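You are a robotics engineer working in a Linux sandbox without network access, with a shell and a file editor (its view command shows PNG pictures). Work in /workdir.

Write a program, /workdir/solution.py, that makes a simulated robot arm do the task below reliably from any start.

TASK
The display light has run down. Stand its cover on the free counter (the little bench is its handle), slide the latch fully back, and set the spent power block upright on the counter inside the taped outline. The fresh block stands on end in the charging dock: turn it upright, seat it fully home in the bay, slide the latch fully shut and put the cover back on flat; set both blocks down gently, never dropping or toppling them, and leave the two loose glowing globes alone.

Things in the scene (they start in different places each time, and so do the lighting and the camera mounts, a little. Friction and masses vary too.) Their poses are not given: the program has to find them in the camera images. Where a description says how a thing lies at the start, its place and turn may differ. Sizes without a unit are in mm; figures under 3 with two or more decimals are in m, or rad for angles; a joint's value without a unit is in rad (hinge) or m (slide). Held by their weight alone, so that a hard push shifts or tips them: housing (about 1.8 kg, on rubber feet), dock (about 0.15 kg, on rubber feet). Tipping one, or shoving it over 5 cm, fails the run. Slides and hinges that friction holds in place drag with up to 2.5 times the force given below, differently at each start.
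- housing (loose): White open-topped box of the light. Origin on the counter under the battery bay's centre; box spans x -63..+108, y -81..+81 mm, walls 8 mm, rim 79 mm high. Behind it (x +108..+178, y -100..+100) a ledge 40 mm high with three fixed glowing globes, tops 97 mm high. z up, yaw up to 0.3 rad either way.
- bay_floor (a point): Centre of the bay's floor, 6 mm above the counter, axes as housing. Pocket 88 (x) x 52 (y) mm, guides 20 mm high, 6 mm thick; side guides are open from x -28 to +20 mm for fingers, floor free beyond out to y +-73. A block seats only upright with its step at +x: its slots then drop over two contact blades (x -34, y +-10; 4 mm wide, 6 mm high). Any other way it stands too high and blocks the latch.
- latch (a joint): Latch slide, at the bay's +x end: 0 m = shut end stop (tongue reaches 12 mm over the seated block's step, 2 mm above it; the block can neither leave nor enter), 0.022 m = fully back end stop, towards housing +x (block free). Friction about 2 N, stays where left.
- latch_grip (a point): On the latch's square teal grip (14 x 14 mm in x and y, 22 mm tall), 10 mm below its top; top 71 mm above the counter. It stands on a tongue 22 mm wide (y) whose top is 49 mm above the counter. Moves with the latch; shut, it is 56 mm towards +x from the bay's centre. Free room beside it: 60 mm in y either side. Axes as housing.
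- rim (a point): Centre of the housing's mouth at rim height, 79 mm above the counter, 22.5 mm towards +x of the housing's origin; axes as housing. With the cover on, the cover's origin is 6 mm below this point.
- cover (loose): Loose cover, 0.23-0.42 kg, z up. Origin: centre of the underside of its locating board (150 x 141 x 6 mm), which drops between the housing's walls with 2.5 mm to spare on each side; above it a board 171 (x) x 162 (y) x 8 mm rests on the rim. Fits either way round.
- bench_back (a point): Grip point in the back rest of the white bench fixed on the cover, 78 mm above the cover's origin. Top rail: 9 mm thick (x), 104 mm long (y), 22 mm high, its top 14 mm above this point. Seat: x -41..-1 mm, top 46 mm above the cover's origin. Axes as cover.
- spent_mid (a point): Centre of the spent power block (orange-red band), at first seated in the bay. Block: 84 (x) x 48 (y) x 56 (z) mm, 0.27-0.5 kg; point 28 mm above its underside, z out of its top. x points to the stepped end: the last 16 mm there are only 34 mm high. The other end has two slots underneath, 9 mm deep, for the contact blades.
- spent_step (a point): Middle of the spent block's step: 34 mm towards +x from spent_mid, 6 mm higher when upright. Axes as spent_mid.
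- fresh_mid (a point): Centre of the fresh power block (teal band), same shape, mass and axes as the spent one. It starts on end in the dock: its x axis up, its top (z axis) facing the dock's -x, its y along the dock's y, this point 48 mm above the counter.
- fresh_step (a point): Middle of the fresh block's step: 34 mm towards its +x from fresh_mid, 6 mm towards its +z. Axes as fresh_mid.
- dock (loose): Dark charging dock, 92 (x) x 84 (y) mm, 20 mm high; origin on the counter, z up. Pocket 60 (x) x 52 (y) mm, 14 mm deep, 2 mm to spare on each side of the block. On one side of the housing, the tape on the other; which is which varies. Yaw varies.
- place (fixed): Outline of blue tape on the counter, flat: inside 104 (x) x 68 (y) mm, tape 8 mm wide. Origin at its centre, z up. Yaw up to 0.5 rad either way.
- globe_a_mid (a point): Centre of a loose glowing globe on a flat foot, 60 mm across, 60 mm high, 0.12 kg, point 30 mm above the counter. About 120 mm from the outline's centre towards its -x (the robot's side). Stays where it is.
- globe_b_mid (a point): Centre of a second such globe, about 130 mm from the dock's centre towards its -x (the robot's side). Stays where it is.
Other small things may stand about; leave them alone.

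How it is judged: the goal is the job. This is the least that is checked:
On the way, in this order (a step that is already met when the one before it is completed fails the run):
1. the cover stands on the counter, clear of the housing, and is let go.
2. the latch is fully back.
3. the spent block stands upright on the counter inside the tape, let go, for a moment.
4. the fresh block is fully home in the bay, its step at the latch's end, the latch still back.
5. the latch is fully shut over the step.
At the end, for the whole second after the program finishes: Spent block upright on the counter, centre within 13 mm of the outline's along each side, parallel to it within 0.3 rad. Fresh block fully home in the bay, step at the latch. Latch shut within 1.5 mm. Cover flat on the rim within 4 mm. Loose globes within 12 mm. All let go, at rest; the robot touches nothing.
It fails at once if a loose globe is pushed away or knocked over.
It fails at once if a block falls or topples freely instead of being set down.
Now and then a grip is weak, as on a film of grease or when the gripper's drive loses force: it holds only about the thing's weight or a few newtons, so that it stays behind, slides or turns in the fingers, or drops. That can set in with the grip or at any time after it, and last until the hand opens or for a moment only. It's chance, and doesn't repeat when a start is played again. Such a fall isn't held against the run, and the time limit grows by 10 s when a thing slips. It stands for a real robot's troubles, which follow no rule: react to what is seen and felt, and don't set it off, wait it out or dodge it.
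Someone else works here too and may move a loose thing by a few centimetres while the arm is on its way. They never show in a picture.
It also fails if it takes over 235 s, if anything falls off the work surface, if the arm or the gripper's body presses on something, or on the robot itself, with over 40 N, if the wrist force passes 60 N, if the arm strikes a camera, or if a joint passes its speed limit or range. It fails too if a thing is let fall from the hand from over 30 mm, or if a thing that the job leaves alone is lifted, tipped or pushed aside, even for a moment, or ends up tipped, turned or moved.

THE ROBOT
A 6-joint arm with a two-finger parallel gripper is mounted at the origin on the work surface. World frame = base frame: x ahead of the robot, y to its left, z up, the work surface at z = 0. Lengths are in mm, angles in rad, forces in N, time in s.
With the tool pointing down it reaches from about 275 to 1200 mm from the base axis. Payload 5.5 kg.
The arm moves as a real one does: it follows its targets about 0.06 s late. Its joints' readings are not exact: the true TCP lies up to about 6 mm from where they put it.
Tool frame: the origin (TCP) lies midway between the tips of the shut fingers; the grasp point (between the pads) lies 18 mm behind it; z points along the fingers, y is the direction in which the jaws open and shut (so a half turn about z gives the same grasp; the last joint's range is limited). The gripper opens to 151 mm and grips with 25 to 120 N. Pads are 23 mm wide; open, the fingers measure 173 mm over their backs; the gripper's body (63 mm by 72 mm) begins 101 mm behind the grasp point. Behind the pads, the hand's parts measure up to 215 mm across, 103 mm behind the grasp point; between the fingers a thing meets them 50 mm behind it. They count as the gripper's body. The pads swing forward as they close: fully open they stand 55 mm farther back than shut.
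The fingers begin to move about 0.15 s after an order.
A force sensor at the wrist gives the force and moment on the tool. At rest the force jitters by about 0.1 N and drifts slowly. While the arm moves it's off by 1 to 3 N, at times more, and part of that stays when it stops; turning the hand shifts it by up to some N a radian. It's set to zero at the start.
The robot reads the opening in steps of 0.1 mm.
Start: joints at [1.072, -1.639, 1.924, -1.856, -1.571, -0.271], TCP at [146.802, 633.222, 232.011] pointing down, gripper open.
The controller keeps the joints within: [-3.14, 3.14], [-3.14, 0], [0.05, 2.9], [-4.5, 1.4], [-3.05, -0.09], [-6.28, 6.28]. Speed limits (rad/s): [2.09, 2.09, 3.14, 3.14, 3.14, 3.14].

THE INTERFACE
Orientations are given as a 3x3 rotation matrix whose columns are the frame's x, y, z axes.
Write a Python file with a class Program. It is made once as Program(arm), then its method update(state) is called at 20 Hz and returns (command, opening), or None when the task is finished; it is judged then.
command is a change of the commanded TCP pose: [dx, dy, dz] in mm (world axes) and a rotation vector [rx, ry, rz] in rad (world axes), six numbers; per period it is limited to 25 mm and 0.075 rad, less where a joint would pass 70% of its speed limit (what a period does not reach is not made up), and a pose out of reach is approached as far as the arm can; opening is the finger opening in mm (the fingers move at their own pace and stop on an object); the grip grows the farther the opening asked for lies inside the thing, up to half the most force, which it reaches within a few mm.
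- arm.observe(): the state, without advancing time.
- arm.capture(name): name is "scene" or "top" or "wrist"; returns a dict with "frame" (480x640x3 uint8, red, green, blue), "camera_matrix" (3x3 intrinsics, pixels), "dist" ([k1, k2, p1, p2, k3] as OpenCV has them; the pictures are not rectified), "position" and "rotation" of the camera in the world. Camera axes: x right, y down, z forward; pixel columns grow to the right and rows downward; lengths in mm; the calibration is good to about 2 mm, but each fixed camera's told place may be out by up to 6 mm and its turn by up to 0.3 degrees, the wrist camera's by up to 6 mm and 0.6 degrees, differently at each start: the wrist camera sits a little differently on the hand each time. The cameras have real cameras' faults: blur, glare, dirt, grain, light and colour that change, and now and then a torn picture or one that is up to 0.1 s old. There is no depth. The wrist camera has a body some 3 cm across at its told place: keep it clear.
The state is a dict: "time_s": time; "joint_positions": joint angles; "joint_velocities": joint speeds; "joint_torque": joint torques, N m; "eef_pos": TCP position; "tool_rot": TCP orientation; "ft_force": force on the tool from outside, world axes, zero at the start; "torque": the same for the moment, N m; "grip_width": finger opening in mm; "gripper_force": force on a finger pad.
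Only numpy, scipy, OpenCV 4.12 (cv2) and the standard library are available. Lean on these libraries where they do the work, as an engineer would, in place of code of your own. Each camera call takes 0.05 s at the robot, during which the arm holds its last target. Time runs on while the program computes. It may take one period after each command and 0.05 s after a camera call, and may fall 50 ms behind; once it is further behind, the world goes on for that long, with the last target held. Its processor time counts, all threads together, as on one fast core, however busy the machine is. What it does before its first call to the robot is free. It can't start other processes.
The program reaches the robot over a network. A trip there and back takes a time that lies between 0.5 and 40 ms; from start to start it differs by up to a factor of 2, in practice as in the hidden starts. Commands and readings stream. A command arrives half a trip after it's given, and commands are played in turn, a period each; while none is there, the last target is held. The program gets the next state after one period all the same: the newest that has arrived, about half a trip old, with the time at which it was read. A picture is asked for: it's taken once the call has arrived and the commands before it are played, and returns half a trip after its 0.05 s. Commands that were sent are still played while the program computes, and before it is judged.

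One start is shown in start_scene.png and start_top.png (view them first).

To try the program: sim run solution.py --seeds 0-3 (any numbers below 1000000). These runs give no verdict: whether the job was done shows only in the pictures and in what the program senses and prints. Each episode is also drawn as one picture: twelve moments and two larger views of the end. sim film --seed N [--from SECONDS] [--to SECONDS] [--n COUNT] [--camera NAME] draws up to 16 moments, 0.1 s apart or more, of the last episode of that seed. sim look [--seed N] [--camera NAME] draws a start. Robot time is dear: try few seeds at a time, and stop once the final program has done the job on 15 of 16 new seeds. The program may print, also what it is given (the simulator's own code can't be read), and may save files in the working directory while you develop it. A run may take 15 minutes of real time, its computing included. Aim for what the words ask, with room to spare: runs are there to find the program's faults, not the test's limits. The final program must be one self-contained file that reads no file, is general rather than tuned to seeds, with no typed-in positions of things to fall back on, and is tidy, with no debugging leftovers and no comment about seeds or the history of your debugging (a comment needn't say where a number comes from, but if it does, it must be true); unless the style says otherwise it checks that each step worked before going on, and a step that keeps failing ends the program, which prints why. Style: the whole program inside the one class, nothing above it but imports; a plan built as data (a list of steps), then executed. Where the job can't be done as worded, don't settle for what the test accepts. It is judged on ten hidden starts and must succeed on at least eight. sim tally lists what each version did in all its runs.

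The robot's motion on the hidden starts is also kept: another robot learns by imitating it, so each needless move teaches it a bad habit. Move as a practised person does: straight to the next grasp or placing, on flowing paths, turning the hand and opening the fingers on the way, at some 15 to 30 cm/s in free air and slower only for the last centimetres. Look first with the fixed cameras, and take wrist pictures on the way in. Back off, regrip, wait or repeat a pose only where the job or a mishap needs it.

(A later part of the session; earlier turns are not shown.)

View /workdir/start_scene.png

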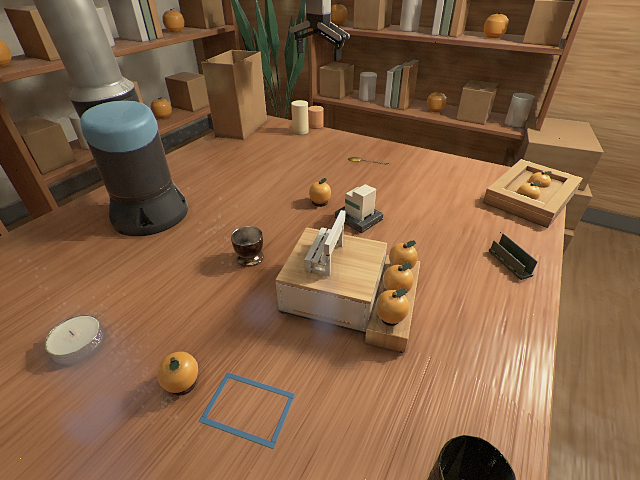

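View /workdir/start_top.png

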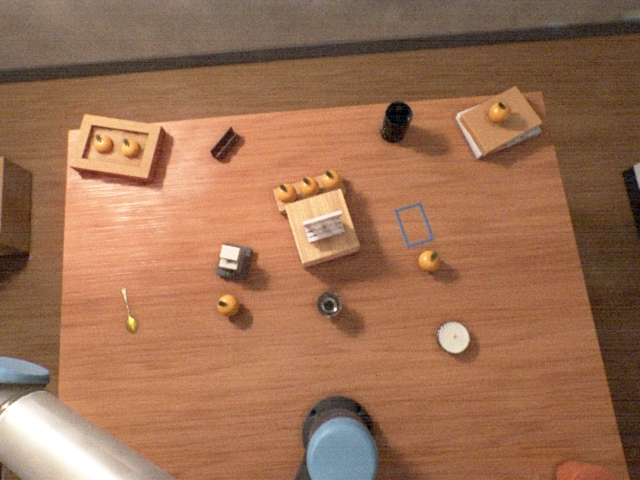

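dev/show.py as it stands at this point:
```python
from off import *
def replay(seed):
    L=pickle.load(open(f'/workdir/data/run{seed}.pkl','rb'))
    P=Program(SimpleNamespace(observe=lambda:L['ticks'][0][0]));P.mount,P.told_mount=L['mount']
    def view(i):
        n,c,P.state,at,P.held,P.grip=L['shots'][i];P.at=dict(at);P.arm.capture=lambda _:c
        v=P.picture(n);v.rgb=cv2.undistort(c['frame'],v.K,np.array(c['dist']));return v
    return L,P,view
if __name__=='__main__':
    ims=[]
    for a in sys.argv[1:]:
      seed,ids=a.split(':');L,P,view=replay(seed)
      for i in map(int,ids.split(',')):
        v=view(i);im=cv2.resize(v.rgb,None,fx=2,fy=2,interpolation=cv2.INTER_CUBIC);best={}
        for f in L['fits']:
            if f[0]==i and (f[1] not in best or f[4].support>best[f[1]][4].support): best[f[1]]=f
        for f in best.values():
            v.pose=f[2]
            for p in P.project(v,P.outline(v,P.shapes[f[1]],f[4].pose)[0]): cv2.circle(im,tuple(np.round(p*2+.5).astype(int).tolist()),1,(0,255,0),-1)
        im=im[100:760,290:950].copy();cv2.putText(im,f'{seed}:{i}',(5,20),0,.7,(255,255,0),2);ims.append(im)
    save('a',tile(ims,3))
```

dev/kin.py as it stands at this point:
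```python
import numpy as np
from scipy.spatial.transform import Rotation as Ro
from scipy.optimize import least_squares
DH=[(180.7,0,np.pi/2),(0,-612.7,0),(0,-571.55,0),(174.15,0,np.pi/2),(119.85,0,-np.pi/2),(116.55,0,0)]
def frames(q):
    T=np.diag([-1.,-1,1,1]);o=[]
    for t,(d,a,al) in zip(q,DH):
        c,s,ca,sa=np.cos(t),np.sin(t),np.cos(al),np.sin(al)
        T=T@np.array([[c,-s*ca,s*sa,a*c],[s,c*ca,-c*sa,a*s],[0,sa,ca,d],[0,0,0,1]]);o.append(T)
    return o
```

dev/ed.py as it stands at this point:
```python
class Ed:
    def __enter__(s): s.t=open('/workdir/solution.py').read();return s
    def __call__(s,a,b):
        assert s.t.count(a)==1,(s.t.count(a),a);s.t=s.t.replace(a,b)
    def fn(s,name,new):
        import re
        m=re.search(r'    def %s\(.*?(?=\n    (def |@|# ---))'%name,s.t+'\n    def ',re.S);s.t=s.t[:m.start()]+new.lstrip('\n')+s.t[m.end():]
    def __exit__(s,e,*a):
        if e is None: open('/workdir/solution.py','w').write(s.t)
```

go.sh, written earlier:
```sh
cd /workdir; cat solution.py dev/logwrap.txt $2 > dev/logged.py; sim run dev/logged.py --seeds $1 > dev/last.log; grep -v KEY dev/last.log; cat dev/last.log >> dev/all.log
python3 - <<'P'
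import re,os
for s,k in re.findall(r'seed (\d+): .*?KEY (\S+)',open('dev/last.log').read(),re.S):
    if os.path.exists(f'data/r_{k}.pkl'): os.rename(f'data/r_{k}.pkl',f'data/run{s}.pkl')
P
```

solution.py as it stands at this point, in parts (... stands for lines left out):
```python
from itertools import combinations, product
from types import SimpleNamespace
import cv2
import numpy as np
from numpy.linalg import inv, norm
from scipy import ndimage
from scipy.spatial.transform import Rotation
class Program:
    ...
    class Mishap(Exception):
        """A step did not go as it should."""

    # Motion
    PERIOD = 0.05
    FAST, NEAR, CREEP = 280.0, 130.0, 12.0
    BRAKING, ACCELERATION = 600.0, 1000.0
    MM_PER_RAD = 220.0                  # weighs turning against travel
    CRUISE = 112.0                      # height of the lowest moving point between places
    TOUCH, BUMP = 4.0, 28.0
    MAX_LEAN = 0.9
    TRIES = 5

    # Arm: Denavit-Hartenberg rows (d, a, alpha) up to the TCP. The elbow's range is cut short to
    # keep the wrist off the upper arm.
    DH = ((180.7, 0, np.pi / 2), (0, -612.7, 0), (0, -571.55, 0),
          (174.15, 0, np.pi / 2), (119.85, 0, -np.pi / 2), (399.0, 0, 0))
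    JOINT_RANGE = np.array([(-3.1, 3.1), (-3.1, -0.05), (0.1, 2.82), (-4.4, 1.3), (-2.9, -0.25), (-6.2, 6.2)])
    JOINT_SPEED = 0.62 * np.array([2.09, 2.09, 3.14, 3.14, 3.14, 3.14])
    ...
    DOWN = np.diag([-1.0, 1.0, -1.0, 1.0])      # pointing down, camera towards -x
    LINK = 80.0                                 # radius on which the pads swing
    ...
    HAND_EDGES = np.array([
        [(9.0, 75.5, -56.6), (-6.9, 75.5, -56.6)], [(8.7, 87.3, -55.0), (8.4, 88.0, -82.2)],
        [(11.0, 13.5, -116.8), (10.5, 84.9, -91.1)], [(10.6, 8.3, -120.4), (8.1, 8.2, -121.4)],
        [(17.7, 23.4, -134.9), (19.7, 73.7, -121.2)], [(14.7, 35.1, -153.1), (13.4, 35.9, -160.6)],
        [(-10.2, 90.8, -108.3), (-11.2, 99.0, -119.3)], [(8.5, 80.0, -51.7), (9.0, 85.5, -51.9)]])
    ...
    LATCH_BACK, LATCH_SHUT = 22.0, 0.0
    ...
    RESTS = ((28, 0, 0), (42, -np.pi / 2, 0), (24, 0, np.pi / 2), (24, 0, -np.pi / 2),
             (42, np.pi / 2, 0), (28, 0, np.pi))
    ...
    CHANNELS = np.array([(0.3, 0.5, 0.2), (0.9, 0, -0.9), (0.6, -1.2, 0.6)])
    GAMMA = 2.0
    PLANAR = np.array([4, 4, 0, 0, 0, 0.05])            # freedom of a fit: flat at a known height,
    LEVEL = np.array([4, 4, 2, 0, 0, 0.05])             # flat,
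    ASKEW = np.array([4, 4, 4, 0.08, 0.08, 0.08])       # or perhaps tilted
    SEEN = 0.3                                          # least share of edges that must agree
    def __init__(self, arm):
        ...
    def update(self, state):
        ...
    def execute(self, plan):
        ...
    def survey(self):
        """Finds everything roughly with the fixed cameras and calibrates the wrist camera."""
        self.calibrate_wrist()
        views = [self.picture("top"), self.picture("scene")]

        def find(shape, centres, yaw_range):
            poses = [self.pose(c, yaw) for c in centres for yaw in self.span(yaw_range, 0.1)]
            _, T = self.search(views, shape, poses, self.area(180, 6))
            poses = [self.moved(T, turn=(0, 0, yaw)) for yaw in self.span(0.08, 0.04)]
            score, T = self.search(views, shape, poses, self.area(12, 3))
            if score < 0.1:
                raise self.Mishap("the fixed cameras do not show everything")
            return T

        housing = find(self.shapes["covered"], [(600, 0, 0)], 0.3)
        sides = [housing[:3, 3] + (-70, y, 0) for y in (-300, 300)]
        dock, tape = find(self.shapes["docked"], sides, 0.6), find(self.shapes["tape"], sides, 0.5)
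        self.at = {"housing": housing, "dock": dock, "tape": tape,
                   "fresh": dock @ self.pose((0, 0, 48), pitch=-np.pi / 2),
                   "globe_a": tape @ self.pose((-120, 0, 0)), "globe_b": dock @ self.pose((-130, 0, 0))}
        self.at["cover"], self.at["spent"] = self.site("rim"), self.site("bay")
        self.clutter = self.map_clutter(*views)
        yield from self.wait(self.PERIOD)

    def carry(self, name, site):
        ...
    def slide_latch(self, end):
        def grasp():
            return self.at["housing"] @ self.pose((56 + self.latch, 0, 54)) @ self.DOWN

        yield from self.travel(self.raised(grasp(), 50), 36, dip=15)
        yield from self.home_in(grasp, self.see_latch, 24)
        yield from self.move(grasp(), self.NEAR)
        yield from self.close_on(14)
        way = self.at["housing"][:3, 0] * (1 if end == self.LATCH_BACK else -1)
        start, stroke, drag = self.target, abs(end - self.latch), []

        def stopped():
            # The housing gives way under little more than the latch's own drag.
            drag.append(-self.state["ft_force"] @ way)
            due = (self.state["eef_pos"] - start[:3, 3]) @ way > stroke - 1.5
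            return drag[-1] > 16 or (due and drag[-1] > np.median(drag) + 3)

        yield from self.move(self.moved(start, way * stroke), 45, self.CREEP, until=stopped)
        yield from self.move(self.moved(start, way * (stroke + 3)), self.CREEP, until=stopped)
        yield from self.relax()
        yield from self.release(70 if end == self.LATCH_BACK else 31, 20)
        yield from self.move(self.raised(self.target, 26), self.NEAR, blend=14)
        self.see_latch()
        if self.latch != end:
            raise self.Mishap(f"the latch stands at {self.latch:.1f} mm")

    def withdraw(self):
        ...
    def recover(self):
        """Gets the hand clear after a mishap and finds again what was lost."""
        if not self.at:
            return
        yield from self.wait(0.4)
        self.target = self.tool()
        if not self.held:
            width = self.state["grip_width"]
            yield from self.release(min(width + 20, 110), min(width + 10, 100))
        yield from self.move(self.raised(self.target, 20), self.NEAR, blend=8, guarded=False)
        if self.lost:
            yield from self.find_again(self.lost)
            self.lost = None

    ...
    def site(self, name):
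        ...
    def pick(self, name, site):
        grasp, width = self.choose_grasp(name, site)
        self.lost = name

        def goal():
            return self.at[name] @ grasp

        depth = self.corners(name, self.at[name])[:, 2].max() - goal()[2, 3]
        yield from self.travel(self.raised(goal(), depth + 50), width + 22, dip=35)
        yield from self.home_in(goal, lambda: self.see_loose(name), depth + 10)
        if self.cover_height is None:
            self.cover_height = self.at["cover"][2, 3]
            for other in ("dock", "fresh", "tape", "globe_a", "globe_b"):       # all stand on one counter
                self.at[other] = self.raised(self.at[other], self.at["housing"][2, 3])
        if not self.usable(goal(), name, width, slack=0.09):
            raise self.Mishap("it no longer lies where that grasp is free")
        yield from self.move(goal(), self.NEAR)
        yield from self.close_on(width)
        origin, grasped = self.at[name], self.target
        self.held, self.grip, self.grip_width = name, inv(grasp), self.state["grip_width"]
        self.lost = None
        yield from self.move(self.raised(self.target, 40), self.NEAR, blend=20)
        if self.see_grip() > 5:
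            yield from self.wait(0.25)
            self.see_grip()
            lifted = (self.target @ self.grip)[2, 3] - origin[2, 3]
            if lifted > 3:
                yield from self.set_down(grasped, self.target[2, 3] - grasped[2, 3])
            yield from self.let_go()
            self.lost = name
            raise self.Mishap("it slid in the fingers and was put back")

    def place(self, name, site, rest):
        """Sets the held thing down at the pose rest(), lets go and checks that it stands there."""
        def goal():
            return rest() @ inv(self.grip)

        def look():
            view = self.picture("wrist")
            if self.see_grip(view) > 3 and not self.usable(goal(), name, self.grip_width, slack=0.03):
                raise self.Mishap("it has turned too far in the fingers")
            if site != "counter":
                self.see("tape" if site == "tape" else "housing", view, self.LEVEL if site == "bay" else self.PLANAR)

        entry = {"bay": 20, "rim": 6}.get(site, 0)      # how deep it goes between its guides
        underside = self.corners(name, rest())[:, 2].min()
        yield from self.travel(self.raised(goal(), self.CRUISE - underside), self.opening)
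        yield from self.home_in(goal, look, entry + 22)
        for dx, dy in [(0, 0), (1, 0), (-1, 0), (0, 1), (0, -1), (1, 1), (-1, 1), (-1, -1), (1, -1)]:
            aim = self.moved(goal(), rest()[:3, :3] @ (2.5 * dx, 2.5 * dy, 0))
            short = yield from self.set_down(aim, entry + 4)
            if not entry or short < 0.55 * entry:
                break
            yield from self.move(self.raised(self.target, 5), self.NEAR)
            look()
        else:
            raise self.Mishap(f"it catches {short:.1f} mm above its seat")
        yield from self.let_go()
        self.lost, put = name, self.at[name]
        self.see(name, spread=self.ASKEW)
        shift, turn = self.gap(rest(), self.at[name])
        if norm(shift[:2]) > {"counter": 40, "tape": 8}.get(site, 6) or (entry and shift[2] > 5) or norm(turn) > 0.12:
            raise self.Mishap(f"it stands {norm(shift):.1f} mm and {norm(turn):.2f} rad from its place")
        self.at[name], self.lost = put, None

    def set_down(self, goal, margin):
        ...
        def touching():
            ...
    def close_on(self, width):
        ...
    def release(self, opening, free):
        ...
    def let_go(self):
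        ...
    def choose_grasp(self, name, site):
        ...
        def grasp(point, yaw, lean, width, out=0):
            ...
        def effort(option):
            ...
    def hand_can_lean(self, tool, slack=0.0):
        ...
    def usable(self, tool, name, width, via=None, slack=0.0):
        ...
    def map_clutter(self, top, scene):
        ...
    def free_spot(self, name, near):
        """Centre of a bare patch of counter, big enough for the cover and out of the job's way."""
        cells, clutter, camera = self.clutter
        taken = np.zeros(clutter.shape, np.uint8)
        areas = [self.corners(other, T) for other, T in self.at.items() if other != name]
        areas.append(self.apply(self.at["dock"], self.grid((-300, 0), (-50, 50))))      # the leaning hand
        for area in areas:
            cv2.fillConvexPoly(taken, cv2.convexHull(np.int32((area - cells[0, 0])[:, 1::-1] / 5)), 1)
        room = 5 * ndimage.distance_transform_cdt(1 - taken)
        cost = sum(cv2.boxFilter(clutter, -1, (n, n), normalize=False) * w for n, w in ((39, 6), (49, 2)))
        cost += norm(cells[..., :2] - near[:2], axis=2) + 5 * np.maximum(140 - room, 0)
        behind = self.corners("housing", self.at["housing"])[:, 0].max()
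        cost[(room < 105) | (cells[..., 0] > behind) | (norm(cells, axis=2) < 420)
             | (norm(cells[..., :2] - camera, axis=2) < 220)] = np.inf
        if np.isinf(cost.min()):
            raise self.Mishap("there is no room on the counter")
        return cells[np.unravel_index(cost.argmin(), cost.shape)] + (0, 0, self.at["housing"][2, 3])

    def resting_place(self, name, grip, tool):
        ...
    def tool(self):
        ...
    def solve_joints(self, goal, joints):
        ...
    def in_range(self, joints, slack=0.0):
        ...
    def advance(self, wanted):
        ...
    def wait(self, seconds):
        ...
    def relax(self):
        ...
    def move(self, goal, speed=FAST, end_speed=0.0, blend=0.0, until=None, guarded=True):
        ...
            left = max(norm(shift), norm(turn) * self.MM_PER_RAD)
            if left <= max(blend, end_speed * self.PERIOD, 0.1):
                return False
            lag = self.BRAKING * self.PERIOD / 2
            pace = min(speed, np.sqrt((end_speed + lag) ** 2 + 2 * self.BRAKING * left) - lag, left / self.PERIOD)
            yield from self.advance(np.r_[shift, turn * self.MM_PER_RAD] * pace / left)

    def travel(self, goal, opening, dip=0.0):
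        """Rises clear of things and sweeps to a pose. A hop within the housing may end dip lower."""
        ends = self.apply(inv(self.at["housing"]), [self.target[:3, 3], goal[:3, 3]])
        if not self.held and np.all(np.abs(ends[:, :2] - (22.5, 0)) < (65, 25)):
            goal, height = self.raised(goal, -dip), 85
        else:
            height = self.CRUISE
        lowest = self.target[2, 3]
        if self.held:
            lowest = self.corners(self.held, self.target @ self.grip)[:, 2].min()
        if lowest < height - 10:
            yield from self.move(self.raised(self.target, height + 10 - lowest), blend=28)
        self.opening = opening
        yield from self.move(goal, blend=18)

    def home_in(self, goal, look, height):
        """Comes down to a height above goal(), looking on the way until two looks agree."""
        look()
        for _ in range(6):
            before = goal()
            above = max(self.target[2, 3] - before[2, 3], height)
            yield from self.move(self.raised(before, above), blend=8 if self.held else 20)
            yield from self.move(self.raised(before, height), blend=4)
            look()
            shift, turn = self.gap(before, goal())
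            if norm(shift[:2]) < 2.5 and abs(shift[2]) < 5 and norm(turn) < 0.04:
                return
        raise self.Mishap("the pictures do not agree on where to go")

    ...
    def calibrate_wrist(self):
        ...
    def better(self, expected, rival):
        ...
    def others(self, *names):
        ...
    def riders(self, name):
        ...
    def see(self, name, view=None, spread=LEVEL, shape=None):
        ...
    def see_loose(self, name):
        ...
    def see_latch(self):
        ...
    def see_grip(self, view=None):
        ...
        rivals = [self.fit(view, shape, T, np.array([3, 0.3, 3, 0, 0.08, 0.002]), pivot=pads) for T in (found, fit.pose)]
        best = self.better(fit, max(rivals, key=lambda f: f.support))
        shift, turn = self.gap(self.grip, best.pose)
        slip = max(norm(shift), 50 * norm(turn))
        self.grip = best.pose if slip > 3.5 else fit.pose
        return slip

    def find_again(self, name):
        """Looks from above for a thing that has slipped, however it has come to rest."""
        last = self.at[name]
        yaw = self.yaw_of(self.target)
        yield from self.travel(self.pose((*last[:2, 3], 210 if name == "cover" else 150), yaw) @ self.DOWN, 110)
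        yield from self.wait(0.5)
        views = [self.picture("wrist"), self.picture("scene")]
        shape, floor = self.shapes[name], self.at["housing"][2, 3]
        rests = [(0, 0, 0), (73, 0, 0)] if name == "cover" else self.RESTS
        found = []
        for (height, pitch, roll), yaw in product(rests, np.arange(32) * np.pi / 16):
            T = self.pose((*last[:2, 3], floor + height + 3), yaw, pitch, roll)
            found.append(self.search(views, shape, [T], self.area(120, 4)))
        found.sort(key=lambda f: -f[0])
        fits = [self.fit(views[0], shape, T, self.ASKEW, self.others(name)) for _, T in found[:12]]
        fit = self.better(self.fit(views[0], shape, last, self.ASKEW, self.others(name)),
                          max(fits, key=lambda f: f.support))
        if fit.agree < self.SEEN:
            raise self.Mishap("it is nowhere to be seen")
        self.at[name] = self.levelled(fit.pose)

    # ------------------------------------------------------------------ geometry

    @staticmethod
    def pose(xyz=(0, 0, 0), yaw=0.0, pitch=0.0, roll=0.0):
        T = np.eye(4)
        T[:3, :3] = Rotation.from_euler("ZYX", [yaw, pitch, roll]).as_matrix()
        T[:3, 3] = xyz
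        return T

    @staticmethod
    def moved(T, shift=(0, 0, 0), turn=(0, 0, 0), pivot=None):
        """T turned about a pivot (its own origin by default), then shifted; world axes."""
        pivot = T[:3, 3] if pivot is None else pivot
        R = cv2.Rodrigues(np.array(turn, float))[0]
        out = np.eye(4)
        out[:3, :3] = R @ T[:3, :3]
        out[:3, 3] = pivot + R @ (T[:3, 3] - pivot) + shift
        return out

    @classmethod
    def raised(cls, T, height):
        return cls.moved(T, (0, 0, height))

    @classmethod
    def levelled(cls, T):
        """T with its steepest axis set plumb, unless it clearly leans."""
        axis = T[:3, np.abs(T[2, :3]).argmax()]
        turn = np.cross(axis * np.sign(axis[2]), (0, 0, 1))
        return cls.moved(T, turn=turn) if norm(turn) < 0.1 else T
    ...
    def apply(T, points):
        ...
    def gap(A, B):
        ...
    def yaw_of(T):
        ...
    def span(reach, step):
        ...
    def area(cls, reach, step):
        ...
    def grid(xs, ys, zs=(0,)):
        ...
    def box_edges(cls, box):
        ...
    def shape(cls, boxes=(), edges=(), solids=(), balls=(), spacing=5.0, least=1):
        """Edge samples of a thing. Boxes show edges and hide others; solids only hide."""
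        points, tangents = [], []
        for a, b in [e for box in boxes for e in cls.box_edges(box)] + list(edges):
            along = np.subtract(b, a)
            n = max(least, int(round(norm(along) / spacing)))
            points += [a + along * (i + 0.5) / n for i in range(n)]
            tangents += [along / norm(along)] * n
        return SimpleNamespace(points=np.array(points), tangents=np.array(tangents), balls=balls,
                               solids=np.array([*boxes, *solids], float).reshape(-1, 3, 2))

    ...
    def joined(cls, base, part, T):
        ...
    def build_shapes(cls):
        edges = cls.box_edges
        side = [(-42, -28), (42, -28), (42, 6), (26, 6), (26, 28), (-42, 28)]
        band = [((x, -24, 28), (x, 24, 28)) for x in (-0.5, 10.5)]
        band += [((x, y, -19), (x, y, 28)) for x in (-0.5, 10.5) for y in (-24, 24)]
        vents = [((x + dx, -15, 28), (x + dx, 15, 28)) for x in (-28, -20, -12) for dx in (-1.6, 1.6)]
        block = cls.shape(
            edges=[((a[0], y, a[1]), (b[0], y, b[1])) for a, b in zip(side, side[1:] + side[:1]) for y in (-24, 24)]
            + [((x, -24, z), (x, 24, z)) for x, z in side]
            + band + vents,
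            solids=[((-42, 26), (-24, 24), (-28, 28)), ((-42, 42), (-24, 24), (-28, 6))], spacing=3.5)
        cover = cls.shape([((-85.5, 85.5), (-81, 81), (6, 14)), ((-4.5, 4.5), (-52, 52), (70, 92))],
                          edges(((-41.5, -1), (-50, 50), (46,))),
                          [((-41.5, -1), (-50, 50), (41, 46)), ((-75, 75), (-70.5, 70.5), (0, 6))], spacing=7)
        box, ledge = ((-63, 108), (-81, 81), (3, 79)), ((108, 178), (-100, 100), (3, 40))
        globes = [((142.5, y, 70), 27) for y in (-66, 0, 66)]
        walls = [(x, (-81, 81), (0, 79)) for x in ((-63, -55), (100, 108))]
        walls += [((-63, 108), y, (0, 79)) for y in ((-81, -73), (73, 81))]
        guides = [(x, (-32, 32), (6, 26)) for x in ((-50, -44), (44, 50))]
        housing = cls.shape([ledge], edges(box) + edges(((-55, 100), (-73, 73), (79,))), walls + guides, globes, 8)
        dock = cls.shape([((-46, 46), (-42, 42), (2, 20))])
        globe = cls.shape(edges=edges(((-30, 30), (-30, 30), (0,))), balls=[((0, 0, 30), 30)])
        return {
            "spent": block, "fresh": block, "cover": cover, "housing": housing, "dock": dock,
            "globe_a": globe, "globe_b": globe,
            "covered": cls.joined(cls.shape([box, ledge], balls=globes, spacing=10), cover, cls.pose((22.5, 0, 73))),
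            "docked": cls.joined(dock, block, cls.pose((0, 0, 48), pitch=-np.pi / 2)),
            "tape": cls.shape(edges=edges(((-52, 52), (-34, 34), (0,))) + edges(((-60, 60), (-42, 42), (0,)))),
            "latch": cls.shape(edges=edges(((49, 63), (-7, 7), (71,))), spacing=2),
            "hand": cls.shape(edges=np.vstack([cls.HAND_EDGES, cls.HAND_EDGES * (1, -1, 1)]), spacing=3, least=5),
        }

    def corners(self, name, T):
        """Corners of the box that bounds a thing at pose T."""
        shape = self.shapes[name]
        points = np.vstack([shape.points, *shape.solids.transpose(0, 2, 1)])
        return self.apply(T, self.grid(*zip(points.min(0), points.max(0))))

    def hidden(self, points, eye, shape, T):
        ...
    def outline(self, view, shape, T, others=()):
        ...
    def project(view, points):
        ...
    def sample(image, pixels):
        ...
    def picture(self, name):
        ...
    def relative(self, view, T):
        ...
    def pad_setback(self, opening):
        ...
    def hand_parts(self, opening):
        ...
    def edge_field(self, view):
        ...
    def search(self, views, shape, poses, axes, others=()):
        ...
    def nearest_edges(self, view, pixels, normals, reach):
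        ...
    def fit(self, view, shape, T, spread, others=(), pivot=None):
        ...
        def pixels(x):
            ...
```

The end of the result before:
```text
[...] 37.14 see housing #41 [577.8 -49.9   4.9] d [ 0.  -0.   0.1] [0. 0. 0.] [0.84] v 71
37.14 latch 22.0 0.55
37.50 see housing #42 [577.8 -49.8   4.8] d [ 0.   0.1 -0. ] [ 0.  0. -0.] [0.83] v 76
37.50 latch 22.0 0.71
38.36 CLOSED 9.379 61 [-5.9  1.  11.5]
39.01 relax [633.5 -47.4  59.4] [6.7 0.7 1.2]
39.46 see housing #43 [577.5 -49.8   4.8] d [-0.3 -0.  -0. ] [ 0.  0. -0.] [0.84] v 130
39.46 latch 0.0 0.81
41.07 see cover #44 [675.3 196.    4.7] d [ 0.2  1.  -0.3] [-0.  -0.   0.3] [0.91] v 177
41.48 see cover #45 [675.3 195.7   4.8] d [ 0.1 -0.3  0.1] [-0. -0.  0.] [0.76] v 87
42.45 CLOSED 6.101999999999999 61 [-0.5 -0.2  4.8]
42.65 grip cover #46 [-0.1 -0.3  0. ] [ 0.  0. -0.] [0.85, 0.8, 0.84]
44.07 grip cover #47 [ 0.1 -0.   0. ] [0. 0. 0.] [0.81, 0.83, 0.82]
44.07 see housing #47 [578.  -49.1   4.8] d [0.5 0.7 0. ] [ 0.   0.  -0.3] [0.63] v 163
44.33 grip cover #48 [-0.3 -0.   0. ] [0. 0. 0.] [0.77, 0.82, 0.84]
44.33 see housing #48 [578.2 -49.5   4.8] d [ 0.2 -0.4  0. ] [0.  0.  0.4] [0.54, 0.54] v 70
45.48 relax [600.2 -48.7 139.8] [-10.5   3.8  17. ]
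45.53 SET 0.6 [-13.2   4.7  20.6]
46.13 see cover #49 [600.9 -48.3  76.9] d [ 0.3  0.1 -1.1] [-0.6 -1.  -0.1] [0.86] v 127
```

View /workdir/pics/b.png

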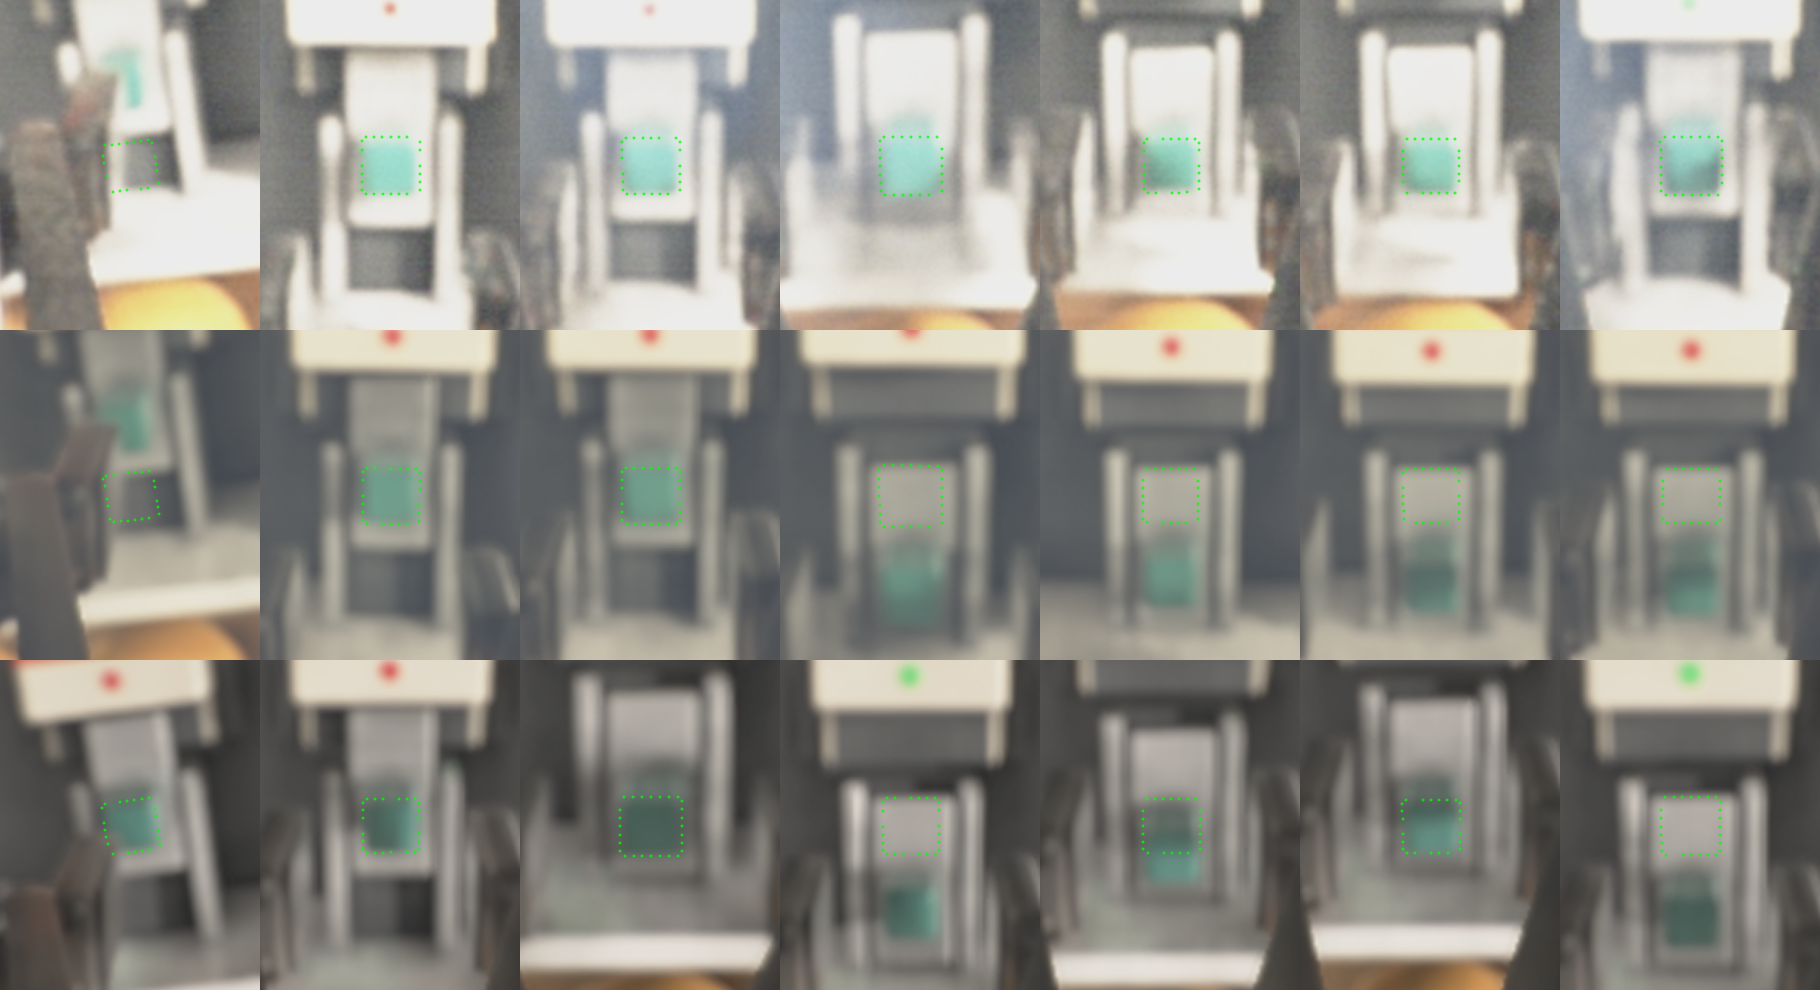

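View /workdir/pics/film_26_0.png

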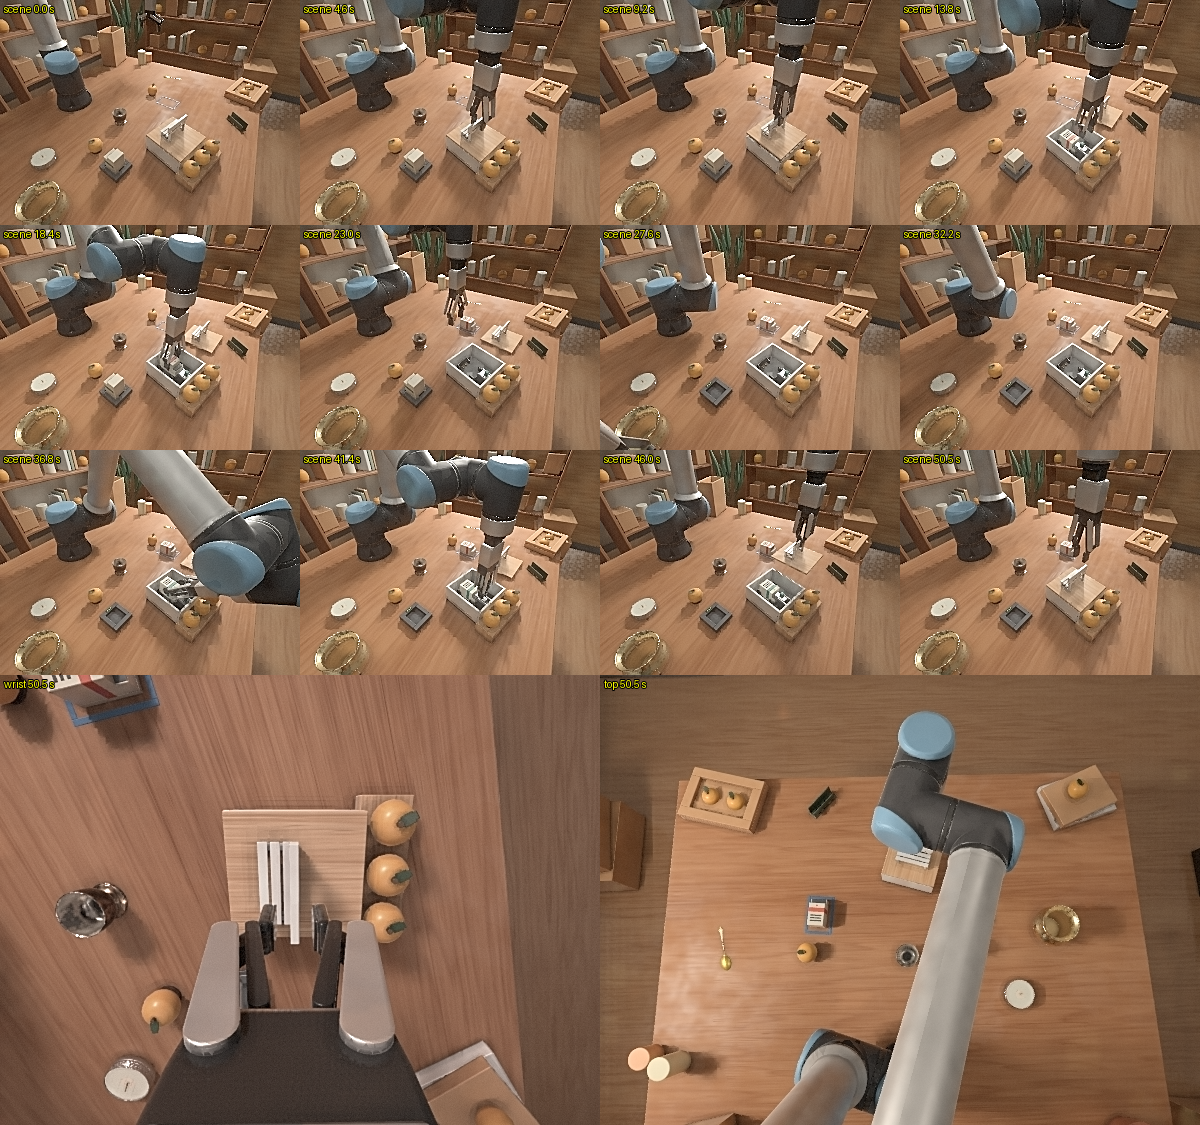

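```bash
cd /workdir/dev; python3 - <<'E'
from show import *
for s in (0,1,2,3):
  L,P,view=replay(s);o=[]
  for f in [f for f in L['fits'] if f[1]=='latch'][:12]:
    v=view(f[0]);v.pose=f[2];xs=np.arange(40,96,.5)
    rgb=P.sample(v.light,P.project(v,P.grid(xs,P.span(4,1),[71])).reshape(len(xs),-1,2)).mean(1)
    r=[]
    for t in (rgb[:,1]-rgb[:,0],(rgb[:,1]-rgb[:,0])/(rgb[:,1]+rgb[:,0]),(rgb[:,1]-rgb[:,0])/(rgb[:,1]+rgb[:,0])**.5):
        g=-ndimage.gaussian_filter1d(t,3,order=1);r+=[xs[g.argmax()]-63]
        if len(r)==2: m=g.max()*100
    o.append(r+[m])
  print(np.array(o).T)
from kin import frames
P=start(load(1))
for x,y,yaw in ((620,-50,-.3),(560,-100,-.35),(650,-100,-.35),(520,-90,-.3)):
    T=P.pose((x,y,140),yaw)@P.pose((1,0,11),0,.87)@P.DOWN@P.pose((0,0,21.7));q=np.array([-0.29,-1.2,1.6,-1.2,-1.57,-3.44])
    for _ in range(5): q=P.solve_joints(T,q)
    F=frames(q);z=F[0][:3,2];a=F[1][:3,3]+39*z;b=F[2][:3,3]+39*z
    print(a,b,min(norm(np.linspace(a,b,50)-c,axis=1).min() for c in ((760,-455,527),(800,-455,527))))
E
```

```text
[[-2.5  -2.   -2.   20.5  20.   19.5  -1.5 ]
 [-2.5  -2.5  -2.5  20.5  19.5  19.5  -2.  ]
 [-2.5  -2.5  -2.5  20.5  19.5  19.5  -2.  ]
 [ 0.7   3.43  2.97  2.72  3.22  3.22  2.56]]
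[[-2.   -0.5  21.5  21.5  21.5  -0.5 ]
 [-2.   -0.5  22.5  23.   23.   -0.5 ]
 [-2.   -0.5  22.   22.   22.   -0.5 ]
 [ 1.97  1.89  2.57  2.57  2.71  1.93]]
[[-1.   -1.   -1.   21.5  20.5  21.5  21.5  21.5  21.5  21.5  21.5  21.5 ]
 [-1.5  -1.   -1.5  21.5  20.5  21.   21.   21.   20.5  20.5  21.   20.5 ]
 [-1.   -1.   -1.   21.5  20.5  21.5  21.   21.5  21.   21.   21.   21.  ]
 [ 1.47  3.06  2.88  1.91  2.45  2.29  2.58  2.77  1.79  2.27  2.71  1.72]]
[[-1.   -1.   21.   21.   21.   21.   21.   21.   21.5  21.   21.   21.5 ]
 [-1.5  -2.   20.5  20.5  21.   21.   20.   21.   21.5  20.5  21.   21.  ]
 [-1.5  -1.5  20.5  21.   21.   21.   20.5  21.   21.5  20.5  21.   21.5 ]
 [ 2.77  2.91  2.61  2.99  3.06  3.07  2.53  3.08  3.07  2.63  3.13  2.79]]
[287.14 -61.23 719.89] [ 778.15 -236.75  485.86] 222.831258098636
[241.41 -70.58 740.76] [ 704.17 -288.5   485.74] 180.39480899022718
[310.76 -88.54 702.73] [ 798.11 -293.77  485.85] 166.40729071455223
[211.36 -54.52 754.53] [ 669.32 -265.72  485.56] 213.9336515960528
```

```bash
cd /workdir/dev; python3 - <<'E'
from ed import Ed
with Ed() as e:
    e.fn('see_latch','''
    def see_latch(self, view):
        """Reads the latch's position from where the teal of its grip's top ends."""
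        xs = np.arange(52, 96, 0.5)
        strip = self.apply(self.at["housing"], self.grid(xs, self.span(4, 1), [71]))
        red, green, _ = self.sample(view.light, self.project(view, strip).reshape(len(xs), -1, 2)).mean(1).T
        fading = -ndimage.gaussian_filter1d((green - red) / (green + red + 1e-4), 3, order=1)
        if fading.max() > 0.01:
            seen = xs[fading.argmax()] - 62
            self.latch = next((end for end in (self.LATCH_SHUT, self.LATCH_BACK) if abs(seen - end) < 2.2),
                              np.clip(seen, self.LATCH_SHUT, self.LATCH_BACK))
''')
    e('''        yield from self.home_in(grasp, self.see_latch, 24)
''','''        self.see_latch((yield from self.home_in(grasp, lambda: self.see("housing"), 24)))
''')
    e('''        yield from self.release(70 if''','''        slid = self.latch + self.gap(start, self.target)[0] @ self.at["housing"][:3, 0]
        self.latch = end if abs(slid - self.latch) > stroke - 1.5 else slid
        yield from self.release(70 if''')
    e("        self.see_latch()\n",'        self.see_latch(self.see("housing"))\n')
    e('''            "latch": cls.shape(edges=edges(((49, 63), (-7, 7), (71,))), spacing=2),
''','')
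    e('''until two looks agree."""''','''until two looks agree; returns the last."""''')
    e('''blend=4)
            look()''','''blend=4)
            view = look()''')
    e('''norm(turn) < 0.04:
                return
''','''norm(turn) < 0.04:
                return view
''')
    # globes
    e("cls.shape(edges=edges(((-30, 30), (-30, 30), (0,))), balls=[((0, 0, 30), 30)])","cls.shape(balls=[((0, 0, 30), 30)])")
    e("points=np.array(points), tangents=np.array(tangents), balls=balls,\n","points=np.reshape(points, (-1, 3)), tangents=np.reshape(tangents, (-1, 3)),\n")
    e("float).reshape(-1, 3, 2))","float).reshape(-1, 3, 2), balls=balls)")
    e("np.vstack([shape.points, *shape.solids.transpose(0, 2, 1)])","np.vstack([shape.points, *shape.solids.transpose(0, 2, 1),\n                            *(np.add(centre, [[-radius], [radius]]) for centre, radius in shape.balls)])")
    e('''        self.at["cover"], self.at["spent"] =''','''        for name in ("globe_a", "globe_b"):
            _, self.at[name] = self.search(views, self.shapes[name], [self.at[name]], self.area(27, 3))
        self.at["cover"], self.at["spent"] =''')
    e("if score < 0.1:","if score < 0.17:")
    # spots
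    e('"""Centre of a bare patch of counter, big enough for the cover and out of the job\'s way."""','"""Centre of a bare patch of counter, big enough for the thing and out of the job\'s way."""')
    e('''        cost = sum(cv2.boxFilter(clutter, -1, (n, n), normalize=False) * w for n, w in ((39, 6), (49, 2)))
        cost += norm(cells[..., :2] - near[:2], axis=2) + 5 * np.maximum(140 - room, 0)
''','''        half = 95 if name == "cover" else 55
        cost = norm(cells[..., :2] - near[:2], axis=2) + 5 * np.maximum(half + 45 - room, 0)
        for side, weight in ((2 * half + 5, 6), (2 * half + 55, 2)):
            cost += weight * cv2.boxFilter(clutter * (room > 20), -1, (side // 5, side // 5), normalize=False)
''')
    e("(room < 105)","(room < half + 12)")
    e("norm(cells[..., :2] - camera, axis=2) < 220)]","cells[..., 1] * np.sign(camera[1]) > abs(camera[1]) - 130)]")
    e('''             | (cells[..., 1] * np.sign(camera[1]) > abs(camera[1]) - 130)] = np.inf''','''             | by_camera] = np.inf''')
    e('''        cost[(room < half + 12) | (cells[..., 0] > behind) | (norm(cells, axis=2) < 420)
             | by_camera] = np.inf''','''        by_camera = cells[..., 1] * np.sign(camera[1]) > abs(camera[1]) - 160
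        cost[(room < half + 12) | (cells[..., 0] > behind) | (norm(cells, axis=2) < 420) | by_camera] = np.inf''')
    # heights
    e('''    CRUISE = 112.0                      # height of the lowest moving point between places
''','')
    e("self.CRUISE - underside","self.cruise() - underside")
    e("height = self.CRUISE","height = self.cruise()")
    e('''    def travel(self''','''    def cruise(self):
        """Height of the lowest moving point between places; the cover overhangs the ledge's globes."""
        return self.at["housing"][2, 3] + (120 if self.held == "cover" else 106)

    def travel(self''')
    e("if self.see_grip() > 5:",'if self.see_grip() > 6 or self.state["gripper_force"] < 35:')
    e('''            if lifted > 3:
                yield from self.set_down(grasped, self.target[2, 3] - grasped[2, 3])''','''            if lifted > 3:
                yield from self.set_down(grasped, min(self.target[2, 3] - grasped[2, 3], 30 - lifted + 4))''')
    e('''self.set_down(grasped, min(self.target[2, 3] - grasped[2, 3], 30 - lifted + 4))''','''self.set_down(grasped, self.target[2, 3] - grasped[2, 3] - lifted + 3)''')
    e.fn('find_again','''
    def find_again(self, name):
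        """Finds a thing that has slipped: where it was last, or else from above, however it lies."""
        shape, last, others = self.shapes[name], self.at[name], self.others(name)
        fit = self.fit(self.picture("wrist"), shape, last, self.ASKEW, others)
        if fit.agree < 0.7 or fit.support < 5.5:
            above = self.pose((*last[:2, 3], 210 if name == "cover" else 140), self.yaw_of(self.target))
            yield from self.travel(above @ self.DOWN, 120)
            yield from self.wait(0.5)
            fit = self.find_fallen(name, [self.picture("wrist"), self.picture("scene")])
            if fit.agree < 0.45:
                raise self.Mishap("it is nowhere to be seen")
        T = self.levelled(fit.pose)
        self.at[name] = T
        if name != "cover":         # one picture tells a block's distance only roughly
            base = self.at["housing"][2, 3] + (6 if name in self.riders("housing") + self.riders("dock") else 0)
            hover = self.corners(name, T)[:, 2].min() - base
            self.at[name] = self.raised(T, -hover if abs(hover) < 7 else 0)

    def find_fallen(self, name, views):
        """The best fit near the thing's last place: lying flat or, failing that, propped on something."""
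        shape, last, others = self.shapes[name], self.at[name], self.others(name)
        for view in views:          # edges that belong to other things are no evidence
            field = self.edge_field(view)
            for other, T in others:
                for pixel in self.project(view, self.outline(view, other, T, others)[0]) * view.scale:
                    cv2.circle(field, np.int32(pixel.round()).tolist(), 2, (0, 0), -1)
        if name == "cover":
            rests, yaws, lifts = [(0, 0, 0)], self.yaw_of(last) + self.span(0.9, 0.1), np.arange(0, 100, 12)
        else:
            rests, yaws, lifts = self.RESTS, np.arange(32) * np.pi / 16, np.arange(2, 30, 12)

        def best(centre, tilts, axes):
            poses = [self.pose((*centre, self.at["housing"][2, 3] + height), yaw, *tilt) @ self.pose(pitch=p, roll=r)
                     for (height, p, r), yaw, tilt in product(rests, yaws, tilts)]
            found = sorted((self.search(views, shape, [T], axes) for T in poses), key=lambda f: -f[0])
            fits = [self.fit(views[0], shape, T, 2 * self.ASKEW, others) for _, T in found[:20]]
            return max((self.fit(views[0], shape, f.pose, self.ASKEW, others) for f in fits), key=lambda f: f.support)

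        flat = best(last[:2, 3], [(0, 0)], (*self.area(120, 5)[:2], lifts))
        if flat.agree > 0.7 and flat.support > 5.5:
            return flat
        tilts = [tilt for tilt in product(self.span(0.66, 0.22), repeat=2) if name == "cover" or 0 in tilt]
        return self.better(flat, best(flat.pose[:2, 3], tilts, (*self.area(45 if name == "cover" else 25, 5)[:2], lifts)))
''')
    e("            rests, yaws, lifts = self.RESTS","            rests, yaws, lifts = self.RESTS")
    e("        shape, last, others = self.shapes[name], self.at[name], self.others(name)\n        fit = self.fit(self.picture(\"wrist\"), shape, last, self.ASKEW, others)","        last = self.at[name]\n        fit = self.fit(self.picture(\"wrist\"), self.shapes[name], last, self.ASKEW, self.others(name))")
E
sed -i "s/s.ev('latch',round(s.latch,1),round(s.L\['fits'\]\[-1\]\[4\].agree,2))/s.ev('latch',round(s.latch,1))/" logwrap.txt
python3 - <<'E'
s=open('off.py').read()
s=s.replace("    im=ortho(","    P.grip_width=47;P.target=P.at['fresh']@G;P.joints=q;P.at['fresh']=P.resting_place('fresh',inv(G),P.target)\n    im=ortho(")
open('off.py','w').write(s)
E
python3 off.py 0 16 >/dev/null; sh go.sh 4-7
```

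View /workdir/pics/a.png

```text
seed 4: ran (38.61 s, 0.37 s of it while the program computed)
  peaks (forces smoothed over 0.04 s; joint_speed as a share of its limit): {'wrist_N': 25.14, 'joint_speed': 0.53}
  printed:
    Done after 37.1 s.
seed 5: ran (40.52 s, 0.38 s of it while the program computed)
  peaks (forces smoothed over 0.04 s; joint_speed as a share of its limit): {'wrist_N': 26.48, 'joint_speed': 0.62}
  printed:
    Done after 39.0 s.
seed 6: ran (39.94 s, 0.41 s of it while the program computed)
  peaks (forces smoothed over 0.04 s; joint_speed as a share of its limit): {'wrist_N': 24.29, 'joint_speed': 0.61}
  printed:
    Done after 38.5 s.
seed 7: ran (38.67 s, 0.42 s of it while the program computed)
  peaks (forces smoothed over 0.04 s; joint_speed as a share of its limit): {'wrist_N': 24.91, 'joint_speed': 0.54}
  printed:
    Done after 37.2 s.
seed 4 drawn, picture: /workdir/pics/film_30_4.png
seed 5 drawn, picture: /workdir/pics/film_30_5.png
seed 6 drawn, picture: /workdir/pics/film_30_6.png
seed 7 drawn, picture: /workdir/pics/film_30_7.png
4 run
```

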